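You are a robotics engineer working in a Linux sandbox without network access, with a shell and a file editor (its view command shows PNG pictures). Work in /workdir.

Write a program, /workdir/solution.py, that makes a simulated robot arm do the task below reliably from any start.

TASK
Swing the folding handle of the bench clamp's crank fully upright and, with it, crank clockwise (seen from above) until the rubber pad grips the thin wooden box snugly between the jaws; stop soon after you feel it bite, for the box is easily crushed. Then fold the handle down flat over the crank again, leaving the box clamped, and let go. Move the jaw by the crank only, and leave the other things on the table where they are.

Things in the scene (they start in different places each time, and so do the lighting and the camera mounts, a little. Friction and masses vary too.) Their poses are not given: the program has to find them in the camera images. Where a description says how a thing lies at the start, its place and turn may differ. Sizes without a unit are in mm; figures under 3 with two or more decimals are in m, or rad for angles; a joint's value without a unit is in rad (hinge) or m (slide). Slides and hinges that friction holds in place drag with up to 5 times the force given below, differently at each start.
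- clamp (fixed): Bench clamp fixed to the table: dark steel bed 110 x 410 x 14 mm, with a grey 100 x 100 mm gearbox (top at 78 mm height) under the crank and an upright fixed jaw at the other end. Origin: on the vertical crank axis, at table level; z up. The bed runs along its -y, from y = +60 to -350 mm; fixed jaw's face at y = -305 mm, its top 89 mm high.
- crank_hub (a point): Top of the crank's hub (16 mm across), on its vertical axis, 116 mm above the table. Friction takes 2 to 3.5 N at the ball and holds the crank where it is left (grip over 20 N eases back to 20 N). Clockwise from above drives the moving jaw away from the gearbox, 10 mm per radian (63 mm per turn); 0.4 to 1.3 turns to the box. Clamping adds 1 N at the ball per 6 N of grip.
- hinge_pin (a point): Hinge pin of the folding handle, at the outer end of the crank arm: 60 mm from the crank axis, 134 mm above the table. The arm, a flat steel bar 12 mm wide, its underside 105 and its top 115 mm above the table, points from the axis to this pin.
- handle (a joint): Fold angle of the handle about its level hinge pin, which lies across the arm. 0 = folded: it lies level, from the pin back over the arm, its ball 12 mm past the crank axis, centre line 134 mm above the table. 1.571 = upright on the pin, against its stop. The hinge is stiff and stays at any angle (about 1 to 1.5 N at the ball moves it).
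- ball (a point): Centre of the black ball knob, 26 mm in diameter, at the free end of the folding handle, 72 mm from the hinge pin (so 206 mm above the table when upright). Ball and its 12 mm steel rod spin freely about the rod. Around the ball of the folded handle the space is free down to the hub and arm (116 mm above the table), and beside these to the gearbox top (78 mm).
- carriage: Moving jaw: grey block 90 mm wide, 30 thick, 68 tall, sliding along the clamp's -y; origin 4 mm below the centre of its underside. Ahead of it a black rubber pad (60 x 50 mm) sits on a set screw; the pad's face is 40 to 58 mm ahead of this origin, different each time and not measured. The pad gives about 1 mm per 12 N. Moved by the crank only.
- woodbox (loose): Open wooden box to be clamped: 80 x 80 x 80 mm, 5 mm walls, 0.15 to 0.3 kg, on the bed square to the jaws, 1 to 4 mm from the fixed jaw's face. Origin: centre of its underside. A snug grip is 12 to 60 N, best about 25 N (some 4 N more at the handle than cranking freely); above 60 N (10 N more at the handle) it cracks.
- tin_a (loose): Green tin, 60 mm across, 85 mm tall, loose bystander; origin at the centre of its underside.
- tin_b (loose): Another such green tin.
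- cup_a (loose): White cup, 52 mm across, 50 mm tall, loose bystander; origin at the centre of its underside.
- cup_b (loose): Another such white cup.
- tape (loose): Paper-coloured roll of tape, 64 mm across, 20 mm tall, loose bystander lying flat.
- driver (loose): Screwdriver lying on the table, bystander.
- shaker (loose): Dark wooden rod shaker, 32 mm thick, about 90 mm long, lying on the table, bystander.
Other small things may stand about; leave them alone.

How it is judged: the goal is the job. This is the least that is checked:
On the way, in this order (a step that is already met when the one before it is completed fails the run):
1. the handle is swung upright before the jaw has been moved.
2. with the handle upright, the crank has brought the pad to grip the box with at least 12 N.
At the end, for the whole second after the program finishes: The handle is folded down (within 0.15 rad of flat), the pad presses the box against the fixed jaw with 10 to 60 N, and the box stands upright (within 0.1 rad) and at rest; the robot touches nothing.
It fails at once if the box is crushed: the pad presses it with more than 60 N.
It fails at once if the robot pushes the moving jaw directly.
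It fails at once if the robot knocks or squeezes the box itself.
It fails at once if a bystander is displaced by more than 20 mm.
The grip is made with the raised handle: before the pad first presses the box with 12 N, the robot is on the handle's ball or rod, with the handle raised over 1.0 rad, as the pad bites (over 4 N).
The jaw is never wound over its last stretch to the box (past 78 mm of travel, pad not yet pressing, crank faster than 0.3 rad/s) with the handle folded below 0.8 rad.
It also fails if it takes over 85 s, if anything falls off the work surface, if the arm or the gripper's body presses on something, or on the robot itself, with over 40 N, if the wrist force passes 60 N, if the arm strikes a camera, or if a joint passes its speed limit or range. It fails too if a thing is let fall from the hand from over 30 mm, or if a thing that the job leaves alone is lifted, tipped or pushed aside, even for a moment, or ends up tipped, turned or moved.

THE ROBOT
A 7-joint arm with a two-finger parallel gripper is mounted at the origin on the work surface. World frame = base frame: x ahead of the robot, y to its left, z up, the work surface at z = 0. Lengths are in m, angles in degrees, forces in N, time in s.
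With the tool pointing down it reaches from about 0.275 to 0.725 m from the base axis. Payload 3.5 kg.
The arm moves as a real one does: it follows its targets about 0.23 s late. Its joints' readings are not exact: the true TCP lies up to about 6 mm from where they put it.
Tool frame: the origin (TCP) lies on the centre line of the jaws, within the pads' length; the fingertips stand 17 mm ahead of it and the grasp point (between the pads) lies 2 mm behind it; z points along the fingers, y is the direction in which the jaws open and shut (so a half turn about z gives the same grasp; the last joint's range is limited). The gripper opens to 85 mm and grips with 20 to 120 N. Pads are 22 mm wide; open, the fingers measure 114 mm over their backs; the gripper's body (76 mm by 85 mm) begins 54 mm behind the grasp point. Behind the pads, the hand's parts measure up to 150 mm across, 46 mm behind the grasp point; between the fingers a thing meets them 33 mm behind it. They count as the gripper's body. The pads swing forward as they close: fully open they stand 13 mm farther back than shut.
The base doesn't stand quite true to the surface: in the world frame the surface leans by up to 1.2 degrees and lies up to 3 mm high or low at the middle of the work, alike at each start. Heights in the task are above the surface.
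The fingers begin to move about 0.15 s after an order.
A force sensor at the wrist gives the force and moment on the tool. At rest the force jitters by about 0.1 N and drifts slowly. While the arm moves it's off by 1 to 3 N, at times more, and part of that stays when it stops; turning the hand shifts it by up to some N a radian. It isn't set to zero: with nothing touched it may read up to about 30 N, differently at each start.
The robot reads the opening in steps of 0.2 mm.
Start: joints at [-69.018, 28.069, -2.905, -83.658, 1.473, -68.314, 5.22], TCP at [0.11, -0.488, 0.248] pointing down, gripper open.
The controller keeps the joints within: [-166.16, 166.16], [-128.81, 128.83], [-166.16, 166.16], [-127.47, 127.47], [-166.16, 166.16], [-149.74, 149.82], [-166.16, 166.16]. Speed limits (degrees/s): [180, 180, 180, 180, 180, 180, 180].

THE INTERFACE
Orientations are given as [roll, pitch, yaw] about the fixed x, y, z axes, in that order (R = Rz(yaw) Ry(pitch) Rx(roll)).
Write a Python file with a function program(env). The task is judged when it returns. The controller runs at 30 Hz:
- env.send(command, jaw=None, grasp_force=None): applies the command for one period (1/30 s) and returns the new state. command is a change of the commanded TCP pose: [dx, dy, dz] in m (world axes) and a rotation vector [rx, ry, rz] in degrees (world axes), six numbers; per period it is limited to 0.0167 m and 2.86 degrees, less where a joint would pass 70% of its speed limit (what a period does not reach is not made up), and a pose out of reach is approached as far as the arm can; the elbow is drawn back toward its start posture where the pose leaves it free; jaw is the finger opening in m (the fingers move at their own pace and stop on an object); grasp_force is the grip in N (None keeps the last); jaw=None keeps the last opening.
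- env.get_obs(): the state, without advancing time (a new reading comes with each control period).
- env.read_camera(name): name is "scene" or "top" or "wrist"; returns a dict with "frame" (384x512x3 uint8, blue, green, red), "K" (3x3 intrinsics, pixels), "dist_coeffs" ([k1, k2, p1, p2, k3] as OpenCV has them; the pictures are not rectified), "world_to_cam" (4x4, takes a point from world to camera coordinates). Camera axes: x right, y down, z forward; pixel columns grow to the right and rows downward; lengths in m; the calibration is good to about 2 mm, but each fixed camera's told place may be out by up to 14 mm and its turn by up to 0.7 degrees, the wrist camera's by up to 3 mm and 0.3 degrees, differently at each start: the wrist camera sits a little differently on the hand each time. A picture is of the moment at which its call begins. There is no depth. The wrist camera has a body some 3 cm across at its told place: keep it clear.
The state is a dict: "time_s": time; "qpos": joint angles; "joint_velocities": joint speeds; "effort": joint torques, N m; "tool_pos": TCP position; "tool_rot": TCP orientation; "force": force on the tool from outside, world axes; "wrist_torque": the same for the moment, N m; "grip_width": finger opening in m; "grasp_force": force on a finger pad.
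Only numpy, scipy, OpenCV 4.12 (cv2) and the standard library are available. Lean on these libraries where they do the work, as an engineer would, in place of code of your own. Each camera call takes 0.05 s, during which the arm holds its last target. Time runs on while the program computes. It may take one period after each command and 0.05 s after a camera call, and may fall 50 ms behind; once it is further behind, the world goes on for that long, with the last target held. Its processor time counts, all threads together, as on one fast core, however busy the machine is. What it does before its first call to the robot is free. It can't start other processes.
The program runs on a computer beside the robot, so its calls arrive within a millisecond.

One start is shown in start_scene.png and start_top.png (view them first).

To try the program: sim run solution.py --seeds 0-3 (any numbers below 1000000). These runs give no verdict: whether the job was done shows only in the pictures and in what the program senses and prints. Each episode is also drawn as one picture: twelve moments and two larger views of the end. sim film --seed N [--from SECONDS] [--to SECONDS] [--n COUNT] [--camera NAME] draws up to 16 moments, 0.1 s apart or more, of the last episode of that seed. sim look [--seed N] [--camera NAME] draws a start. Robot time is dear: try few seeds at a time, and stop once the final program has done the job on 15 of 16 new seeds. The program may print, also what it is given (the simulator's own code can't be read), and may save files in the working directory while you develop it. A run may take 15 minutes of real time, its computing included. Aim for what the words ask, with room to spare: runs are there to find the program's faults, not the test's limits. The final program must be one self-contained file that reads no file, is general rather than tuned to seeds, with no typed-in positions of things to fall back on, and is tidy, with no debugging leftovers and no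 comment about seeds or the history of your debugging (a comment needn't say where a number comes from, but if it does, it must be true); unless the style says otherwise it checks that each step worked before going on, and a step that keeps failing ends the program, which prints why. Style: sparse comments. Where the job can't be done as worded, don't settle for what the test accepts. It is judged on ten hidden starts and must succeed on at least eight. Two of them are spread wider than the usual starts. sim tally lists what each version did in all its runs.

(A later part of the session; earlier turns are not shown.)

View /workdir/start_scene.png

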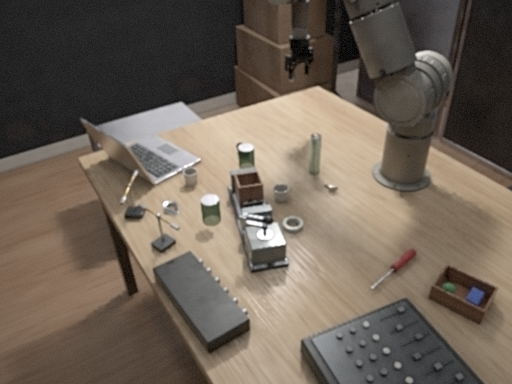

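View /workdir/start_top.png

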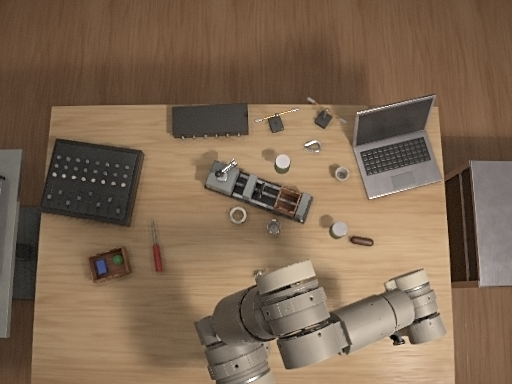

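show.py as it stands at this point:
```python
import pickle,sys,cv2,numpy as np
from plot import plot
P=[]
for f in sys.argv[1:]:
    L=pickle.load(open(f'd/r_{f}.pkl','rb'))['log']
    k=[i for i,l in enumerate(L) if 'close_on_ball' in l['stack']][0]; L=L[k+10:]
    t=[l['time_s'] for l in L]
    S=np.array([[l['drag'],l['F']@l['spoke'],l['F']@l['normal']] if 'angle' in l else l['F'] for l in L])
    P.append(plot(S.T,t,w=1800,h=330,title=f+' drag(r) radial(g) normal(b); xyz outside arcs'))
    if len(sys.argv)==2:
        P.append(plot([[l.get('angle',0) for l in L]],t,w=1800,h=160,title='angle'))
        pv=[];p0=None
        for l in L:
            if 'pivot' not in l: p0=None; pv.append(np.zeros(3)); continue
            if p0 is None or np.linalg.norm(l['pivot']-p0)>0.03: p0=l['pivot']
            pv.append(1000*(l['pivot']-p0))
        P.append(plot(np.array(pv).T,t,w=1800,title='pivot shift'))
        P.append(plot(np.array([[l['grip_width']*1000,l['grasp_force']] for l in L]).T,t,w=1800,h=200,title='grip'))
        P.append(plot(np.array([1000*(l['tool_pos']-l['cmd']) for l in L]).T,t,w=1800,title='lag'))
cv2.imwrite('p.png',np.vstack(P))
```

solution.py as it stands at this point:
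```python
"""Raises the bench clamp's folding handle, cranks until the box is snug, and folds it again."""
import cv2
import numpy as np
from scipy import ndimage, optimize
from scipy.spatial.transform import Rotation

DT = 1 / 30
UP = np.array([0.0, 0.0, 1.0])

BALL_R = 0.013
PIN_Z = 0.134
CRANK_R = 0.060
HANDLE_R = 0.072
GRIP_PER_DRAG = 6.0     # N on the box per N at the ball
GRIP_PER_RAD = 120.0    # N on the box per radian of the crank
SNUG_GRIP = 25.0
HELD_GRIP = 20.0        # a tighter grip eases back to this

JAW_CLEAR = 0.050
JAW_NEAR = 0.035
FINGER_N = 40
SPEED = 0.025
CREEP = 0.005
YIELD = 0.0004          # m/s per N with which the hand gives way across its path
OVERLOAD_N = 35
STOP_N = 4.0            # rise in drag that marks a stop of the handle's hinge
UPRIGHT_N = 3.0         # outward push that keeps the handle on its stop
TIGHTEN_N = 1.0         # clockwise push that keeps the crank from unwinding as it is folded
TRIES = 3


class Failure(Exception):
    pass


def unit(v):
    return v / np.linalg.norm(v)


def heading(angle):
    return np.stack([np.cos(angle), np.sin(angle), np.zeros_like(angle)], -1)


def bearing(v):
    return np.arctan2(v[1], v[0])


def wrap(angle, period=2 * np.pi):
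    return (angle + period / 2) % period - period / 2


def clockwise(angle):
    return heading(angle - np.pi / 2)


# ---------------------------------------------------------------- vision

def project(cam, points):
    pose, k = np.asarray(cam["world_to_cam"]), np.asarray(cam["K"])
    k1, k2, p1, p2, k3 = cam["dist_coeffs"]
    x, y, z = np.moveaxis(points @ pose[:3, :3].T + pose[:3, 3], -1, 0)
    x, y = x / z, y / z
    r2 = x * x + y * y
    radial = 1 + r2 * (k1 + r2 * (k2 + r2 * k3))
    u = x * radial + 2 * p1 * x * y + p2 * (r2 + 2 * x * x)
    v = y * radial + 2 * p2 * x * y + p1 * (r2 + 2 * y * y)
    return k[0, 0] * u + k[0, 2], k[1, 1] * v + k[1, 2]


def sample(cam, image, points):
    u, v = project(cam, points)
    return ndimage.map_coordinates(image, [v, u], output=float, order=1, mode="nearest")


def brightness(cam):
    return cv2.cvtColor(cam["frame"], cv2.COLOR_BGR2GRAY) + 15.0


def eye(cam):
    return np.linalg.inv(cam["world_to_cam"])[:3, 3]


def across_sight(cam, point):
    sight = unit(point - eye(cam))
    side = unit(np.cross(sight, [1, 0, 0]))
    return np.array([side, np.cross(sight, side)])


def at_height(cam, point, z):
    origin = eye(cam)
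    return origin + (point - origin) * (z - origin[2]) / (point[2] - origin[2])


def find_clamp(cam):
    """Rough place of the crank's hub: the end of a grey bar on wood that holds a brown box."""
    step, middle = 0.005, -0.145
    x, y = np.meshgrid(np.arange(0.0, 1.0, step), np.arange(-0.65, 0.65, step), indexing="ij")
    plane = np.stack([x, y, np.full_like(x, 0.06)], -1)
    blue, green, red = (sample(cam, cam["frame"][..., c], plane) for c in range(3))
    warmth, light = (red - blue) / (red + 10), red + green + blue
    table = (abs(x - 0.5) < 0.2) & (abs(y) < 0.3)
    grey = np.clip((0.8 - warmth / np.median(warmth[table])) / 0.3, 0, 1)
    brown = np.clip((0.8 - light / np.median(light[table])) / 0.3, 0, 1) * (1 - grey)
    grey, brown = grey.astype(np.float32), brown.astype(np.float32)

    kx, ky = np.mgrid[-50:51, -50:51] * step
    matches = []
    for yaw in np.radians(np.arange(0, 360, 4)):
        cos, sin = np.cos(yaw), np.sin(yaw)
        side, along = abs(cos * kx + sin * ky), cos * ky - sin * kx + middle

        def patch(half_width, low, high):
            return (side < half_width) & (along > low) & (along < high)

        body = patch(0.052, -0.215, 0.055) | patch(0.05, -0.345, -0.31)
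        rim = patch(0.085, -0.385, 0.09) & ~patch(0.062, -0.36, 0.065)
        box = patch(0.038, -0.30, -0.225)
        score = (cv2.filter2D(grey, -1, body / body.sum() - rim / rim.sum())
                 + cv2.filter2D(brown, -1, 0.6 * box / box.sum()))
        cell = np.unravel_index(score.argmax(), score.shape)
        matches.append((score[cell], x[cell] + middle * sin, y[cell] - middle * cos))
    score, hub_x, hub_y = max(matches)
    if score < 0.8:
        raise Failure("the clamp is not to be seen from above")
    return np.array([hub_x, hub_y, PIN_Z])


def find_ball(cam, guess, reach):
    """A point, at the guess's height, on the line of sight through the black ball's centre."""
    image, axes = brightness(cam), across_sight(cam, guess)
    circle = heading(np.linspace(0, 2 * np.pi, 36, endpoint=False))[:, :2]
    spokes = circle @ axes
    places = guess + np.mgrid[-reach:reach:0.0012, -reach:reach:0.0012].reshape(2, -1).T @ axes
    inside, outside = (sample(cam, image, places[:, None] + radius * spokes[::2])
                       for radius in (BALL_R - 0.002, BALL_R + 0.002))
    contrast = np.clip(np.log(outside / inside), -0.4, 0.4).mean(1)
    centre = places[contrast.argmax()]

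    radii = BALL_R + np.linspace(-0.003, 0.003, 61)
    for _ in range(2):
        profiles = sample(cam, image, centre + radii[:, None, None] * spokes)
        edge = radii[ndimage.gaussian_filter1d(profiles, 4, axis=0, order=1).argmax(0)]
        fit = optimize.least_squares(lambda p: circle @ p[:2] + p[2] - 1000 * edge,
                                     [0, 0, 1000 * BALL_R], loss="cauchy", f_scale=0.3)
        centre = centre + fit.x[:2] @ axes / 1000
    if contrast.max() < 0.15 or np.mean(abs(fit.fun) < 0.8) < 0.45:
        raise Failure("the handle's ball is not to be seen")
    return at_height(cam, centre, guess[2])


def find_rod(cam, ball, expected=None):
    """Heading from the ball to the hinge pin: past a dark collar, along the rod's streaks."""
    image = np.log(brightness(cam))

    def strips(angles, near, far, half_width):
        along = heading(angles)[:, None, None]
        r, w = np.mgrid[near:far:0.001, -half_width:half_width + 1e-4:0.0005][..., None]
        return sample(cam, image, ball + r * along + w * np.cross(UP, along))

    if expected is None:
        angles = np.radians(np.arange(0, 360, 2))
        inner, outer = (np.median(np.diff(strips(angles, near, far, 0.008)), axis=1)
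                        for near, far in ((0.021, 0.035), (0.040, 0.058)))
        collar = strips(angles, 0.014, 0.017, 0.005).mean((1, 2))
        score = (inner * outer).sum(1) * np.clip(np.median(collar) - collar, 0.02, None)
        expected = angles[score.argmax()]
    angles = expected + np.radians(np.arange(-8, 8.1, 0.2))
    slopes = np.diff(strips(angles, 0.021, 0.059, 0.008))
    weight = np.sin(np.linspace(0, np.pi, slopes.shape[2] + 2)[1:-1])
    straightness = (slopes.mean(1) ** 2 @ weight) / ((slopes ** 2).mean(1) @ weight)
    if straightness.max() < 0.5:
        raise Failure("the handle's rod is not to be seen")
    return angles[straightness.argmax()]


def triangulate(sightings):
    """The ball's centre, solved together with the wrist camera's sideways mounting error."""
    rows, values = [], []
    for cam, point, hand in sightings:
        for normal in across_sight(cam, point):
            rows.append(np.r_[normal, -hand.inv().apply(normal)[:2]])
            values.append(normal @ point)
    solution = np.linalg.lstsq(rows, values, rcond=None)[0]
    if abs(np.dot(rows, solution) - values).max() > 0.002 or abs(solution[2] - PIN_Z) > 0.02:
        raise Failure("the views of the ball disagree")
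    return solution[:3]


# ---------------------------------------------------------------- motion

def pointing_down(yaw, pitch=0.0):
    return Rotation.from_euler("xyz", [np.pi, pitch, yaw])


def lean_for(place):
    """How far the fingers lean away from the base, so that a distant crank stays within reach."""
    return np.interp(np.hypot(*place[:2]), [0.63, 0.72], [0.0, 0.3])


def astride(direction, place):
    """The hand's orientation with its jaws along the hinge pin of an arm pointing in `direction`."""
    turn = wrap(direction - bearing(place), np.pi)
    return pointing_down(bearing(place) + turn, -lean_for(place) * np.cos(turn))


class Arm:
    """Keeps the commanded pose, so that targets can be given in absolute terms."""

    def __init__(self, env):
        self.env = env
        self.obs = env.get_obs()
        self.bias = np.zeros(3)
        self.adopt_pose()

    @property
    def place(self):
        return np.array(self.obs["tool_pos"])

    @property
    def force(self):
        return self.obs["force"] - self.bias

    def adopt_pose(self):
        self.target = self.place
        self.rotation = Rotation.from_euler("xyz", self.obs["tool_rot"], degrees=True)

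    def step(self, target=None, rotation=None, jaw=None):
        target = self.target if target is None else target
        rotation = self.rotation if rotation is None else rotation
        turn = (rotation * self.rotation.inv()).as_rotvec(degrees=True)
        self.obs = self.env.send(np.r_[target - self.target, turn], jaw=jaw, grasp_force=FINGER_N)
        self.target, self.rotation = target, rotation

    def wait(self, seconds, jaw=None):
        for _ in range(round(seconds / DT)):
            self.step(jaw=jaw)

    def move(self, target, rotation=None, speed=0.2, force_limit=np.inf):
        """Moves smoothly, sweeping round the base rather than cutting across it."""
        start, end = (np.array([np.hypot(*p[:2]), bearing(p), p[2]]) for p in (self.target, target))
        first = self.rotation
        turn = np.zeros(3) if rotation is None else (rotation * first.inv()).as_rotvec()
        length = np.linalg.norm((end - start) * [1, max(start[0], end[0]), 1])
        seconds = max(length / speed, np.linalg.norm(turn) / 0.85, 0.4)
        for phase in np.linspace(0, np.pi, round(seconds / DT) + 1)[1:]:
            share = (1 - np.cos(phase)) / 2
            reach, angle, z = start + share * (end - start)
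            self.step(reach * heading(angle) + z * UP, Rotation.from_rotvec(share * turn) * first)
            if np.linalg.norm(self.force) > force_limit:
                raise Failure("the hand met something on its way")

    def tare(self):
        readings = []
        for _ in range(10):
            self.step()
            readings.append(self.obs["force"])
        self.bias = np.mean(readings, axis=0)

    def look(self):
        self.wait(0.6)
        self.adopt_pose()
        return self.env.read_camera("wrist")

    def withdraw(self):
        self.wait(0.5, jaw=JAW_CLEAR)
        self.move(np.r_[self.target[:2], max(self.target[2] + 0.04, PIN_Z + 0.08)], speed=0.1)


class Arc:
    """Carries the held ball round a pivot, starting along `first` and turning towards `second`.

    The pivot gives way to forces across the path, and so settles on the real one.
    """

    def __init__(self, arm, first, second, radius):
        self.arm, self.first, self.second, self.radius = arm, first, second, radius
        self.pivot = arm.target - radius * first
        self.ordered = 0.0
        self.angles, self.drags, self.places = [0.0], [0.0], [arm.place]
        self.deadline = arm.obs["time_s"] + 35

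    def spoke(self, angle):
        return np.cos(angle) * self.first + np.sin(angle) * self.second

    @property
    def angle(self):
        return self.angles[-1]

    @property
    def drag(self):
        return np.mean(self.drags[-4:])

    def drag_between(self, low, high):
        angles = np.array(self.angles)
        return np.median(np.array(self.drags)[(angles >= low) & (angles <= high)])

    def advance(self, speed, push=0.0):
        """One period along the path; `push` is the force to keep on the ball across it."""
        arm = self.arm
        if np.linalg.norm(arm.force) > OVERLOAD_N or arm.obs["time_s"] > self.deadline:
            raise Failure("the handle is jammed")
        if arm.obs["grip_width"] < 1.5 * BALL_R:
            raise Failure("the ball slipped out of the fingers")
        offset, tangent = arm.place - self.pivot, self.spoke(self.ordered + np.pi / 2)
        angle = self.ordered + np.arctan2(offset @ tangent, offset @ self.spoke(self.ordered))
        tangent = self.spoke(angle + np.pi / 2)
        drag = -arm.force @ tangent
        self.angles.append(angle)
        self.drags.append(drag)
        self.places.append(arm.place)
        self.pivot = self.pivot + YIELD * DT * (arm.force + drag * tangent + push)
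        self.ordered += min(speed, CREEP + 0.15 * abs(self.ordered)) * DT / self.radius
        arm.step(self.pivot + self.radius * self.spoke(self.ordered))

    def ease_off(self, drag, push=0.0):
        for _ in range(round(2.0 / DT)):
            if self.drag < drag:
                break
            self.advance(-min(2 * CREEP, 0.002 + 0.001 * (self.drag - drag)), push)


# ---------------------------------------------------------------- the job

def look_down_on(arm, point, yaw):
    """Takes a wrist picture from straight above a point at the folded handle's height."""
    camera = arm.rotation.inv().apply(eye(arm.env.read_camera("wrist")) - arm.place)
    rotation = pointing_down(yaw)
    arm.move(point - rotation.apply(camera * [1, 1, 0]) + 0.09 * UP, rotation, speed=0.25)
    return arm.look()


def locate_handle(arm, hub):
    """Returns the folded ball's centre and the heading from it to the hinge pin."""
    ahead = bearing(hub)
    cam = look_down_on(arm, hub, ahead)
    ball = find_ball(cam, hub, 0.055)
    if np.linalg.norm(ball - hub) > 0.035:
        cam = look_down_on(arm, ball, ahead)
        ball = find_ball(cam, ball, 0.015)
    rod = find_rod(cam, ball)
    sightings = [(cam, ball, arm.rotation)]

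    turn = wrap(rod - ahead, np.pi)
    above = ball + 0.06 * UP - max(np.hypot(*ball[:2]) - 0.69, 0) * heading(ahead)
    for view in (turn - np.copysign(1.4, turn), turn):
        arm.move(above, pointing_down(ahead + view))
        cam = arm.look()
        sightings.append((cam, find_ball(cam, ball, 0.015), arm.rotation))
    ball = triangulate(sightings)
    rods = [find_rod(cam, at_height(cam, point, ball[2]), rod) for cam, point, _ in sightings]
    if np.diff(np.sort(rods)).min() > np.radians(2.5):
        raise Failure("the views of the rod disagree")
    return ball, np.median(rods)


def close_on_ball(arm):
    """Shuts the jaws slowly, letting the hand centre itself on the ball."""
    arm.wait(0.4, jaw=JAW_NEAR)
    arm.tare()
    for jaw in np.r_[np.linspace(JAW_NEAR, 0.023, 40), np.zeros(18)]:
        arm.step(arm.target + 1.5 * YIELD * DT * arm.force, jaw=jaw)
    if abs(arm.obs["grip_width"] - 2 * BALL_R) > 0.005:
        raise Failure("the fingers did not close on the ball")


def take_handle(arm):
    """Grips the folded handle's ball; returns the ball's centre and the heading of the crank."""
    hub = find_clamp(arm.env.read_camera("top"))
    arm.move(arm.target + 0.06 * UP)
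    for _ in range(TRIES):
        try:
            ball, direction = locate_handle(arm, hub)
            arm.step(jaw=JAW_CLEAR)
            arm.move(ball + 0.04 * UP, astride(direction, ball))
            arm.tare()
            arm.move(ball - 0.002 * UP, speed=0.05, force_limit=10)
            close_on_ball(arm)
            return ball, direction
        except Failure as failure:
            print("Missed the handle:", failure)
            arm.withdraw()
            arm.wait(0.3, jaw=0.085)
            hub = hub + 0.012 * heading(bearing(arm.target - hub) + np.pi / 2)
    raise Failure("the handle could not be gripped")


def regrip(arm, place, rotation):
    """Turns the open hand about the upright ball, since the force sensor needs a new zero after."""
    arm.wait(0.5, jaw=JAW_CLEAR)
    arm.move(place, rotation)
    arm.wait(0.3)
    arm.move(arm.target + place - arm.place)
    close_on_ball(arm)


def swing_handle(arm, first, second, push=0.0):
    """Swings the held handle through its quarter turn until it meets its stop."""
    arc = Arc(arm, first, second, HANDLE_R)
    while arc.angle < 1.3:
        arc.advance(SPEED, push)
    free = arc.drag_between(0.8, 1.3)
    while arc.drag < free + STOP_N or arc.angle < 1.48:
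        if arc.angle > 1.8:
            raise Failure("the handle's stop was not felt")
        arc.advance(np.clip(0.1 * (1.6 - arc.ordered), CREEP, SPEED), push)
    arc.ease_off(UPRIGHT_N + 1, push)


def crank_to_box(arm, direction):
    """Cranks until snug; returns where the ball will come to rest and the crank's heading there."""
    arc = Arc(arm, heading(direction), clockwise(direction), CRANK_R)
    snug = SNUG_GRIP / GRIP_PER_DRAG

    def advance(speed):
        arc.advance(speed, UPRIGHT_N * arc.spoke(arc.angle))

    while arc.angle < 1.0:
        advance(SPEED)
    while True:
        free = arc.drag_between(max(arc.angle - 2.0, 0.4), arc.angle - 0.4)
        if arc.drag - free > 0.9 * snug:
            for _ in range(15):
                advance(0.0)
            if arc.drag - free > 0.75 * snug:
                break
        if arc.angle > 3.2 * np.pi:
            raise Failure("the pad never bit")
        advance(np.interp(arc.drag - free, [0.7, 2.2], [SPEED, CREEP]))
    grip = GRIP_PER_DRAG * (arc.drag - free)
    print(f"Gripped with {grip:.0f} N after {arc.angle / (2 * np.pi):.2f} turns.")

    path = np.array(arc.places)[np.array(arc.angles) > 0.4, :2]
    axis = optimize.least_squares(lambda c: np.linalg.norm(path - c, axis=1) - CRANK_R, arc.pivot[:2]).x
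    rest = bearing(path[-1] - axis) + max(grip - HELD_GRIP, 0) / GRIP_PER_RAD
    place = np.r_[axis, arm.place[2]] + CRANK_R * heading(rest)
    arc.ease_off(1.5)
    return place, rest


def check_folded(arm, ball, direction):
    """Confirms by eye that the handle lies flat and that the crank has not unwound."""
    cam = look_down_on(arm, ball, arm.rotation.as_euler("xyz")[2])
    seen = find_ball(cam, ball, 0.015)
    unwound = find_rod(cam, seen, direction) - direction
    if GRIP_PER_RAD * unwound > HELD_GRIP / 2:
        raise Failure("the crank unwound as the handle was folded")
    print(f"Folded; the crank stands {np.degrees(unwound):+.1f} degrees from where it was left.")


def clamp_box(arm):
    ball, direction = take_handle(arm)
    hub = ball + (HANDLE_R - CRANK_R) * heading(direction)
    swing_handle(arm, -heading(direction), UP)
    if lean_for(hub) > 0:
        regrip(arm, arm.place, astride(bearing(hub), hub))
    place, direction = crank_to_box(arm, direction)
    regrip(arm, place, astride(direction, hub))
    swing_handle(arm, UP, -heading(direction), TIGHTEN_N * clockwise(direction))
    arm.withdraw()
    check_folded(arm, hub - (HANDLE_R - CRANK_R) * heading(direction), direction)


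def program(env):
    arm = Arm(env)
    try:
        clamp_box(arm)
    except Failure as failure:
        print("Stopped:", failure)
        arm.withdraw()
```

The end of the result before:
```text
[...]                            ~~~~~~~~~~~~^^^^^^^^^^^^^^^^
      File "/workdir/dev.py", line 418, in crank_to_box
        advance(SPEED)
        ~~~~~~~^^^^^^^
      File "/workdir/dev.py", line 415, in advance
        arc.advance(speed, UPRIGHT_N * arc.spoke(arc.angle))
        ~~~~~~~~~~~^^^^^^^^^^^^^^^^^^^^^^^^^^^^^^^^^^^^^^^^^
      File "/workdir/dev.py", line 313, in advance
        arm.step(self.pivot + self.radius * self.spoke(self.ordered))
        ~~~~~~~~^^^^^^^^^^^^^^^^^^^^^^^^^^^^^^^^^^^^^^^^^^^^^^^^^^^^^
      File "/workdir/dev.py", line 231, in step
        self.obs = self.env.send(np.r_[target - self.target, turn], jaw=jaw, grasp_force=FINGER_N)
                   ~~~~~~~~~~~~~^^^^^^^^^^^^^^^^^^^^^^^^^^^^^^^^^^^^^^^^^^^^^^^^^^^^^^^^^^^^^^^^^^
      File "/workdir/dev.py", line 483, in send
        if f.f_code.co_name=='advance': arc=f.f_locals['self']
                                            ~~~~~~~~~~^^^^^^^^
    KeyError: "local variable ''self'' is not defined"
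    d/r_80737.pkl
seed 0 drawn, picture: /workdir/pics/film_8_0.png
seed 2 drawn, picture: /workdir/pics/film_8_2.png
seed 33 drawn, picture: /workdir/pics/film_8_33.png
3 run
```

```bash
cd /workdir; sed -i "s/if f.f_code.co_name=='advance': arc/if f.f_code.co_qualname=='Arc.advance': arc/" wrap.txt; python3 - <<'E'
s=open('solution.py').read()
s=s.replace('''def check_folded(arm, ball, direction):
    """Confirms by eye that the handle lies flat and that the crank has not unwound."""''','''def check_still_wound(arm, ball, direction):
    """Confirms by eye that the crank stands where the cranking left it."""''')
s=s.replace('''    arm.withdraw()
    check_folded(''','''    if arm.place[2] > ball[2] + 0.1 * HANDLE_R:
        raise Failure("the handle did not come down flat")
    arm.withdraw()
    check_still_wound(''')
open('solution.py','w').write(s)
E
cat solution.py wrap.txt > dev.py; sim run dev.py --seeds 2,33
```

```text
seed 2: ran (54.07 s, 0.6 s of it while the program computed)
  peaks (forces smoothed over 0.04 s; joint_speed as a share of its limit): {'wrist_N': 14.79, 'joint_speed': 0.39}
  printed:
    Gripped with 25 N after 0.83 turns.
    Stopped: the crank unwound as the handle was folded
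    d/r_86831.pkl
seed 33: ran (55.19 s, 0.59 s of it while the program computed)
  peaks (forces smoothed over 0.04 s; joint_speed as a share of its limit): {'wrist_N': 10.43, 'joint_speed': 0.39}
  printed:
    Gripped with 26 N after 0.67 turns.
    Folded; the crank stands +3.4 degrees from where it was left.
    d/r_80737.pkl
seed 2 drawn, picture: /workdir/pics/film_10_2.png
seed 33 drawn, picture: /workdir/pics/film_10_33.png
2 run
```

```bash
cd /workdir; python3 show.py 86831 80737; python3 - <<'E'
import pickle,numpy as np,cv2,solution as S
from scipy import optimize
np.set_printoptions(precision=4,suppress=True,linewidth=150)
im=[]
for f in (86831,80737):
    d=pickle.load(open(f'd/r_{f}.pkl','rb'));L=d['log']
    C=[l for l in L if 'crank_to_box' in l['stack']]
    P=np.array([l['tool_pos'] for l in C]); D=np.array([l['drag'] for l in C])
    x=optimize.least_squares(lambda p:np.linalg.norm(P[60:,:2]-p[:2],axis=1)-p[2],[*C[0]['pivot'][:2],.06]); print(x.x,x.fun.std(),C[0]['pivot'],C[-1]['pivot'])
    ang=lambda p:np.degrees(np.arctan2(p[...,1]-x.x[1],p[...,0]-x.x[0]))
    A=ang(P); print('start',A[0],np.degrees(S.bearing(C[0]['spoke'])))
    for i in range(len(C)-110,len(C),5): print(round(C[i]['time_s'],2),round(A[i],1),round(D[i],2),round(1000*np.linalg.norm(P[i,:2]-x.x[:2]),1))
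    G=[l for l in L if l['time_s']>C[-1]['time_s'] and ('close_on_ball' in l['stack'] or 'swing_handle' in l['stack'])]
    for l in G[::15]: print(l['time_s'],ang(l['tool_pos']).round(1),(1000*np.linalg.norm(l['tool_pos'][:2]-x.x[:2])).round(1),l['tool_pos'][2].round(4),l['F'].round(1),l['grip_width'])
    cam=d['cams'][-2][1]; g=G[-1]['tool_pos']; b=S.find_ball(cam,g,.02); print(b,np.degrees(S.find_rod(cam,b)),'fold dir',np.degrees(S.bearing(np.cross(G[-1]['normal'],S.UP))))
    im.append(cv2.resize(cam['frame'],None,fx=1.7,fy=1.7))
cv2.imwrite('m.png',np.hstack(im))
E
```

View /workdir/p.png

View /workdir/m.png

```text
[0.4174 0.2015 0.0605] 0.00024602923854875376 [0.4166 0.2016 0.2051] [0.418  0.203  0.2062]
start -76.0551375289943 -75.39687357081739
31.98 30.2 3.81 60.1
32.14 26.2 3.38 60.1
32.31 22.2 3.71 60.2
32.48 18.3 3.91 60.4
32.64 14.4 3.54 60.5
32.81 10.7 3.62 60.3
32.98 7.0 3.55 60.1
33.14 2.7 3.9 60.1
33.31 -1.3 4.63 60.3
33.48 -4.9 5.89 60.4
33.64 -7.8 6.65 60.6
33.81 -9.2 6.98 60.7
33.98 -10.0 7.04 60.8
34.14 -10.7 7.58 60.8
34.31 -11.4 7.74 60.8
34.48 -11.8 7.92 60.9
34.64 -12.0 7.92 60.9
34.81 -12.1 7.9 60.9
34.98 -12.1 7.89 60.9
35.14 -12.1 7.92 60.9
35.31 -11.5 5.41 60.7
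35.48 -10.9 3.05 60.6
39.175 -10.1 60.0 0.2075 [2.1 0.5 0. ] 0.049965999999999997
39.675 -9.6 60.3 0.2079 [2.9 4.5 2.6] 0.035026
40.175 -9.5 60.3 0.208 [0.2 1.5 1.4] 0.033864
40.675 -8.7 60.4 0.2084 [0.5 2.5 1.2] 0.029382
41.175 -7.9 60.4 0.2088 [0.3 2.6 1.3] 0.0249
41.675 -7.7 60.4 0.209 [ 0.6  1.6 -0.3] 0.023903999999999998
42.175 -7.6 59.9 0.209 [ 2.3  0.7 -1.2] 0.023903999999999998
42.675 -7.7 55.5 0.2088 [ 4.1  1.6 -0.9] 0.023903999999999998
43.175 -7.3 44.8 0.2071 [4.9 0.2 1.6] 0.023903999999999998
43.675 -6.2 32.5 0.2029 [ 3.  -1.9  3.3] 0.023903999999999998
44.175 -5.6 21.9 0.1973 [ 2.8 -1.   2.8] 0.023903999999999998
44.675 -3.8 12.0 0.1896 [ 1.6 -0.6  3.2] 0.023903999999999998
45.175 6.0 3.9 0.1806 [ 1.6 -1.   2.5] 0.023903999999999998
45.675 156.3 3.6 0.1697 [ 3.1 -1.6  1.2] 0.023903999999999998
46.175 167.0 8.9 0.1567 [ 2.9 -0.7  2. ] 0.023903999999999998
46.675 169.3 11.3 0.1457 [0.8 0.1 2.3] 0.023903999999999998
47.175 170.0 11.9 0.14 [0.1 0.2 2. ] 0.023903999999999998
47.675 170.1 12.0 0.137 [0.2 0.  2.7] 0.023903999999999998
48.175 170.7 12.0 0.1345 [0.2 0.4 2.4] 0.023903999999999998
48.675 170.6 11.9 0.1324 [-2.   0.5  9.6] 0.023903999999999998
49.175 171.7 12.0 0.1326 [1.4 1.8 7.4] 0.023903999999999998
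[0.4043 0.2031 0.1337] 356.0 fold dir 170.29147749849014
[0.6459 0.21   0.0604] 0.000172440386208576 [0.6459 0.209  0.2106] [0.6481 0.2104 0.2105]
start 160.78530269174408 159.90860897013272
34.54 -33.7 3.4 60.5
34.71 -37.7 3.66 60.5
34.88 -41.7 3.76 60.4
35.04 -45.7 3.38 60.4
35.21 -49.8 3.55 60.4
35.38 -53.8 3.98 60.3
35.54 -57.8 3.64 60.3
35.71 -61.8 3.65 60.5
35.88 -65.8 3.56 60.5
36.04 -69.6 4.15 60.4
36.21 -73.4 5.66 60.3
36.38 -76.7 6.41 60.3
36.54 -78.2 7.21 60.4
36.71 -79.0 7.19 60.4
36.88 -79.7 7.53 60.5
37.04 -80.3 7.63 60.5
37.21 -80.6 7.85 60.6
37.38 -80.6 7.86 60.6
37.54 -80.6 7.84 60.7
37.71 -80.6 7.86 60.6
37.88 -80.1 6.27 60.6
38.04 -79.3 2.93 60.6
41.1417 -78.4 60.0 0.2132 [ 2.3 -0.2  0.3] 0.049965999999999997
41.6417 -78.2 59.4 0.2129 [ 2.2 -0.1  0.3] 0.035026
42.1417 -77.9 59.3 0.2129 [ 0. -0. -0.] 0.033864
42.6417 -77.8 59.4 0.2132 [2.3 0.6 0.4] 0.029216
43.1417 -76.8 59.4 0.2135 [5.4 0.9 1.8] 0.0249
43.6417 -76.3 59.5 0.2137 [2.4 0.6 2.6] 0.023903999999999998
44.1417 -75.9 58.9 0.2138 [ 0.5 -1.1 -2.1] 0.023738
44.6417 -75.7 53.4 0.2136 [ 0.7 -2.8 -3.4] 0.023738
45.1417 -73.9 41.7 0.2115 [ 0.5 -3.6 -0.5] 0.023738
45.6417 -72.5 29.5 0.2071 [ 0.4 -2.6  3.7] 0.023738
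46.1417 -70.7 18.6 0.2008 [ 0.6 -0.8  4.8] 0.023738
46.6417 -65.0 9.2 0.1932 [ 0.5 -2.1  2.9] 0.023738
47.1417 -7.0 2.1 0.1839 [ 0.2 -2.5  1.9] 0.023738
47.6417 84.8 6.2 0.1732 [-0.3 -1.9  2.8] 0.023738
48.1417 93.1 10.7 0.1615 [0.1 0.3 3.6] 0.023738
48.6417 95.3 12.9 0.1508 [0.5 1.7 3.5] 0.023738
49.1417 95.7 13.4 0.1453 [1.1 2.2 3.7] 0.023738
49.6417 95.6 13.6 0.1424 [1.2 0.8 3.7] 0.023738
50.1417 95.3 13.7 0.1399 [ 1.2 -0.3  4.5] 0.023738
50.6417 94.2 13.7 0.1386 [-0. -0. 10.] 0.023738
51.1417 96.6 13.6 0.1389 [3.5 0.4 8.3] 0.023738
[0.6462 0.2244 0.1405] 285.20000000000005 fold dir 101.65783146841154
```

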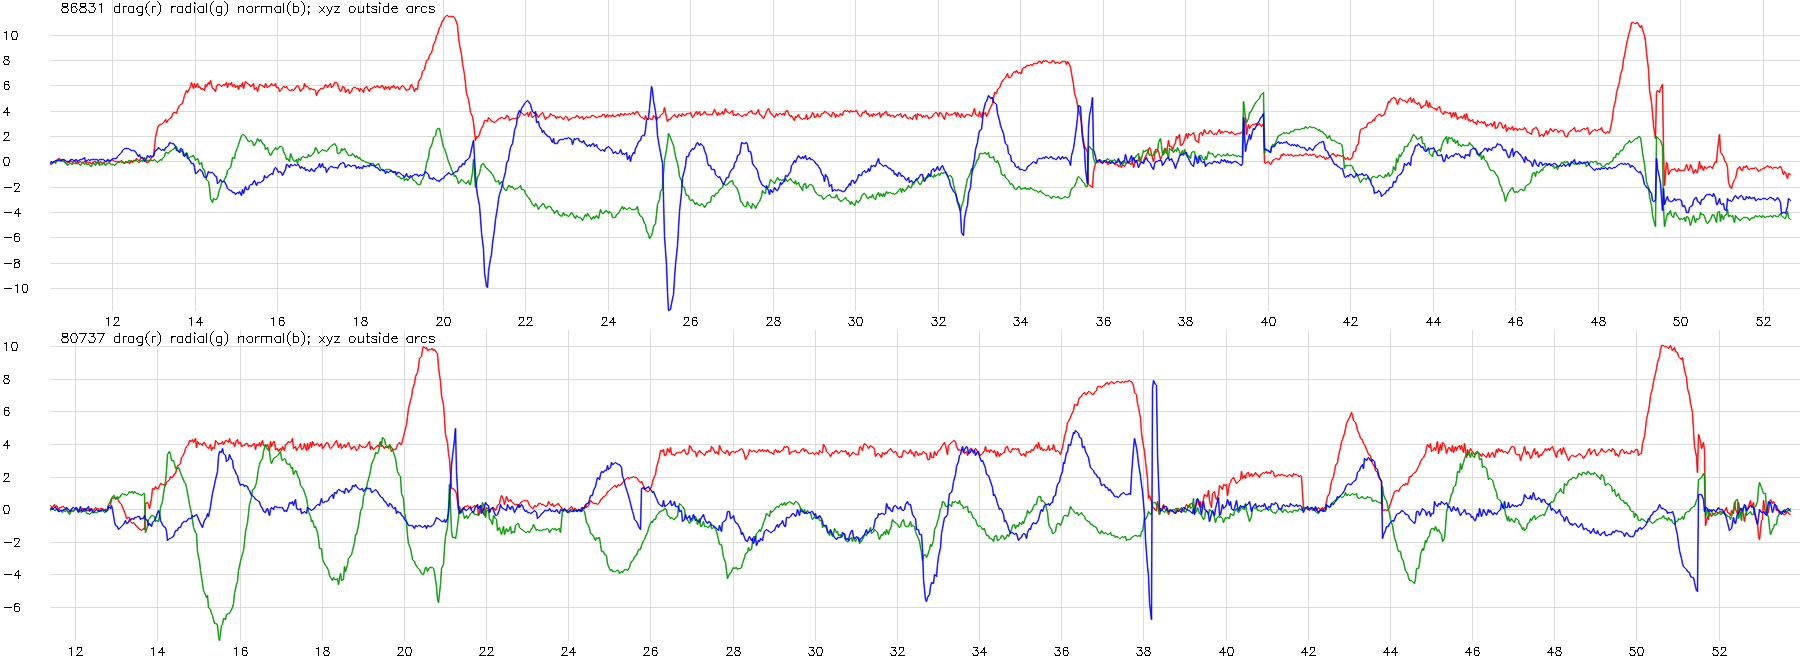

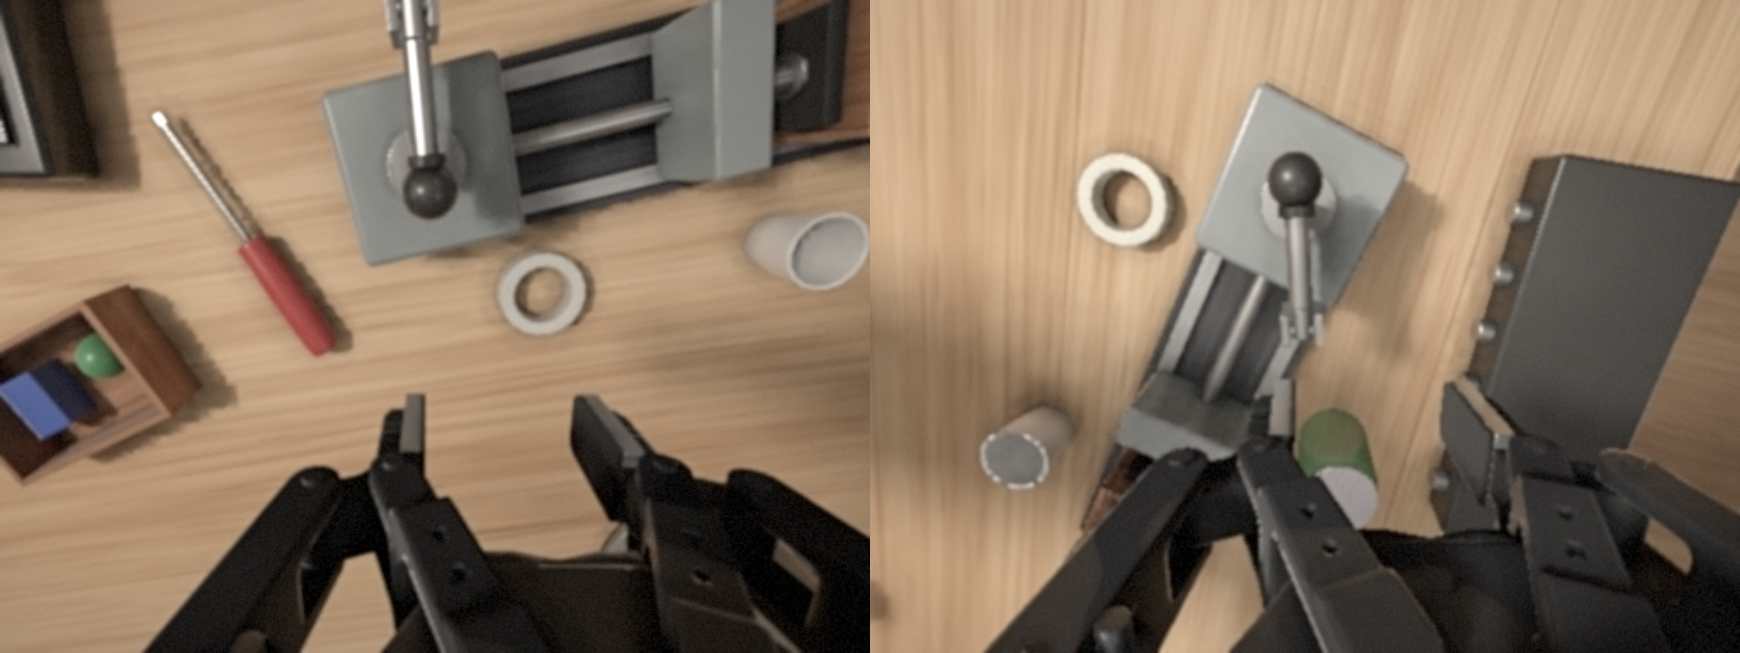

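```bash
cd /workdir; python3 - <<'E'
s=open('solution.py').read()
def rep(a,b):
    global s
    assert s.count(a)==1,a
    s=s.replace(a,b)
rep("YIELD = 0.0004          # m/s per N with which the hand gives way across its path","YIELD = np.array([0.00035, 0.00035, 0.0002])    # m/s per N with which the hand gives way")
rep("STOP_N = 4.0 ","STOP_N = 3.0 ")
rep("TIGHTEN_N = 1.0 ","TIGHTEN_N = 3.0 ")
rep("JAW_NEAR = 0.035","JAW_NEAR = 0.036")
a=s.index("    def ease_off"); b=s.index("# ---------------------------------------------------------------- the job")
s=s[:a]+'''    def ease_off(self, drag):
        for _ in range(round(2.0 / DT)):
            if self.drag < drag:
                break
            self.advance(-CREEP)


'''+s[b:]
a=s.index("def close_on_ball"); b=s.index("def take_handle")
s=s[:a]+'''def close_on_ball(arm, push=0.0):
    """Shuts the jaws slowly, letting the hand centre itself on the ball."""
    arm.tare()
    for jaw in np.r_[np.linspace(JAW_CLEAR, JAW_NEAR, 8), np.linspace(JAW_NEAR, 0.023, 40), np.zeros(18)]:
        arm.step(arm.target + YIELD * DT * (arm.force + push), jaw=jaw)
    if abs(arm.obs["grip_width"] - 2 * BALL_R) > 0.005:
        raise Failure("the fingers did not close on the ball")


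'''+s[b:]
rep("force_limit=10)\n","force_limit=10)\n            arm.wait(0.4)\n")
a=s.index("def regrip"); b=s.index("def crank_to_box")
s=s[:a]+'''def regrip(arm, place, rotation, push=0.0):
    """Turns the hand about the upright ball with the jaws open, so the force can be zeroed anew."""
    arm.wait(0.5, jaw=JAW_CLEAR)
    arm.move(place, rotation)
    arm.wait(0.3)
    arm.move(arm.target + place - arm.place)
    close_on_ball(arm, push)


def swing_to_stop(arc, push=lambda angle: 0.0):
    """Swings the held handle through its quarter turn until it meets its stop."""
    while arc.angle < 1.35:
        arc.advance(SPEED, push(arc.ordered))
    free = arc.drag_between(1.0, 1.35)
    while arc.drag < free + STOP_N or arc.angle < 1.5:
        if arc.angle > 1.8:
            raise Failure("the handle's stop was not felt")
        arc.advance(np.clip(0.1 * (1.6 - arc.ordered), CREEP, SPEED), push(arc.ordered))


def raise_handle(arm, direction):
    arc = Arc(arm, -heading(direction), UP, HANDLE_R)
    swing_to_stop(arc)
    arc.ease_off(2 * UPRIGHT_N)


def fold_handle(arm, direction):
    def tightening(angle):
        lever = CRANK_R - HANDLE_R * np.sin(angle)    # changes sign as the ball passes the axis
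        return TIGHTEN_N * np.tanh(lever / 0.02) * clockwise(direction)

    swing_to_stop(Arc(arm, UP, -heading(direction), HANDLE_R), tightening)


'''+s[b:]
rep("returns where the ball will come to rest and the crank's heading there.","returns the centre of the hand's circle and the crank's heading at rest.")
rep('''    place = np.r_[axis, arm.place[2]] + CRANK_R * heading(rest)
    arc.ease_off(1.5)
    return place, rest''','''    centre = np.r_[axis, arm.place[2]]
    arc.ease_off(arc.drag - 2.5)
    return centre, rest''')
rep("    swing_handle(arm, -heading(direction), UP)\n","    raise_handle(arm, direction)\n")
rep('''    place, direction = crank_to_box(arm, direction)
    regrip(arm, place, astride(direction, hub))
    swing_handle(arm, UP, -heading(direction), TIGHTEN_N * clockwise(direction))
''','''    centre, direction = crank_to_box(arm, direction)
    regrip(arm, centre + CRANK_R * heading(direction), astride(direction, hub),
           TIGHTEN_N * clockwise(direction))
    direction = bearing(arm.place - centre)
    fold_handle(arm, direction)
''')
open('solution.py','w').write(s)
E
cat > ana.py <<'E'
import pickle,sys,numpy as np,solution as S
from scipy import optimize
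np.set_printoptions(precision=2,suppress=True,linewidth=150)
for f in sys.argv[1:]:
    d=pickle.load(open(f'd/r_{f}.pkl','rb'));L=d['log']
    C=[l for l in L if 'crank_to_box' in l['stack']]
    C=[l for l in C if l['time_s']<C[0]['time_s']+26 and l['stack'].count('probe')==0]
    P=np.array([l['tool_pos'] for l in C]); D=np.array([l['drag'] for l in C]); a=np.array([l['angle'] for l in C])
    x=optimize.least_squares(lambda p:np.linalg.norm(P[60:,:2]-p[:2],axis=1)-p[2],[*C[0]['pivot'][:2],.06]).x
    ref=np.arctan2(*(P[-1,:2]-x[:2])[::-1])
    ang=lambda p:np.degrees(S.wrap(np.arctan2(p[...,1]-x[1],p[...,0]-x[0])-ref))
    A=ang(P); fr=(a>0.6)&(a<a.max()-0.5); free=np.median(D[fr]); k=D.argmax()
    m=(np.arange(len(D))<=k)&(D>free+1)&(a>a.max()-.4); p=np.polyfit(D[m]-free,A[m],1)
    F=[l for l in L if 'fold_handle' in l['stack']]; R=[l for l in L if 'raise_handle' in l['stack'] and l['time_s']<C[0]['time_s']]
    cam=[c for n,c,o in d['cams'] if o['time_s']>F[-1]['time_s']][1]; g=F[-1]['tool_pos']+[0,0,.003]; b=S.find_ball(cam,g,.02); fin=np.degrees(S.wrap(S.find_rod(cam,b,ref)-ref))
    tq=np.array([-(l['F']@l['normal'])*(60-72*np.sin(l['angle']))/10 for l in F]); tq=np.convolve(tq,np.ones(4)/4,'valid')
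    rt=np.array([(l['F']@l['normal'])*(60-72*np.cos(l['angle']))/60 for l in R])
    rad=np.array([l['F']@l['spoke'] for l in C])
    print(f"{f} r={np.hypot(*x[:2]):.3f} free={free:.1f}(max dev {abs(D[fr]-free).max():.1f}) peak={6*(np.convolve(D,np.ones(5)/5).max()-free):.0f}N onset={p[1]:.1f} slope={p[0]:.2f} regrip={ang(F[0]['tool_pos']):.1f} final={fin:.1f} -> grip~{(p[1]+free*0.25-fin)*2.094:.0f}N  foldtq[{tq.min():.0f},{tq.max():.0f}] raise tq {abs(rt).max():.1f} stop {max(l['angle'] for l in R):.2f}/{F[-1]['angle']:.2f} inward {rad.max():.1f} dz={1000*(F[-1]['tool_pos'][2]-R[0]['tool_pos'][2]):.1f}")
E
cat > probe.txt <<'E'

_clamp=clamp_box
def probe(arm):
    ball,direction=take_handle(arm); raise_handle(arm,direction)
    arc=Arc(arm,heading(direction),clockwise(direction),CRANK_R)
    while arc.drag<8.5 and arc.angle<0.3: arc.advance(0.003,UPRIGHT_N*arc.spoke(arc.angle))
    print(np.c_[np.degrees(arc.angles),arc.drags][::6].round(1).tolist())
    arm.withdraw()
def clamp_box(arm):
    try: _clamp(arm)
    except Failure as f: print(f)
    globals()['find_clamp']=lambda cam,h=eye(arm.env.read_camera('wrist')):np.r_[h[:2],PIN_Z]
    probe(arm)
E
cat solution.py probe.txt wrap.txt > dev.py; sim run dev.py --seeds 2,1
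```

```text
seed 2: ran (75.04 s, 0.68 s of it while the program computed)
  peaks (forces smoothed over 0.04 s; joint_speed as a share of its limit): {'wrist_N': 12.53, 'joint_speed': 0.45}
  printed:
    Gripped with 25 N after 0.82 turns.
    Folded; the crank stands +1.6 degrees from where it was left.
    [[0.0, 0.0], [0.5, 1.2], [0.5, 1.9], [0.7, 3.0], [0.8, 3.8], [1.1, 5.8], [1.4, 6.6], [2.0, 6.8], [2.5, 6.7], [3.0, 6.8], [3.5, 7.0], [4.0, 7.3], [4.5, 7.6], [5.0, 7.9], [5.4, 8.0], [5.9, 8.0], [6.3, 8.3], [6.8, 8.5]]
    d/r_86831.pkl
seed 1: ran (69.86 s, 0.66 s of it while the program computed)
  peaks (forces smoothed over 0.04 s; joint_speed as a share of its limit): {'wrist_N': 11.82, 'joint_speed': 0.39}
  printed:
    Gripped with 25 N after 0.57 turns.
    Folded; the crank stands +1.8 degrees from where it was left.
    [[0.0, 0.0], [0.3, 1.2], [0.5, 2.8], [0.6, 3.5], [0.7, 3.9], [1.0, 5.8], [1.5, 6.6], [2.1, 6.9], [2.6, 7.0], [3.1, 7.2], [3.4, 7.3], [3.9, 7.5], [4.3, 7.5], [4.7, 7.4], [5.1, 7.7], [5.7, 7.8], [6.2, 8.2], [6.7, 8.2], [7.2, 8.4], [7.7, 8.4]]
    d/r_69473.pkl
seed 1 drawn, picture: /workdir/pics/film_12_1.png
seed 2 drawn, picture: /workdir/pics/film_12_2.png
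2 run
```

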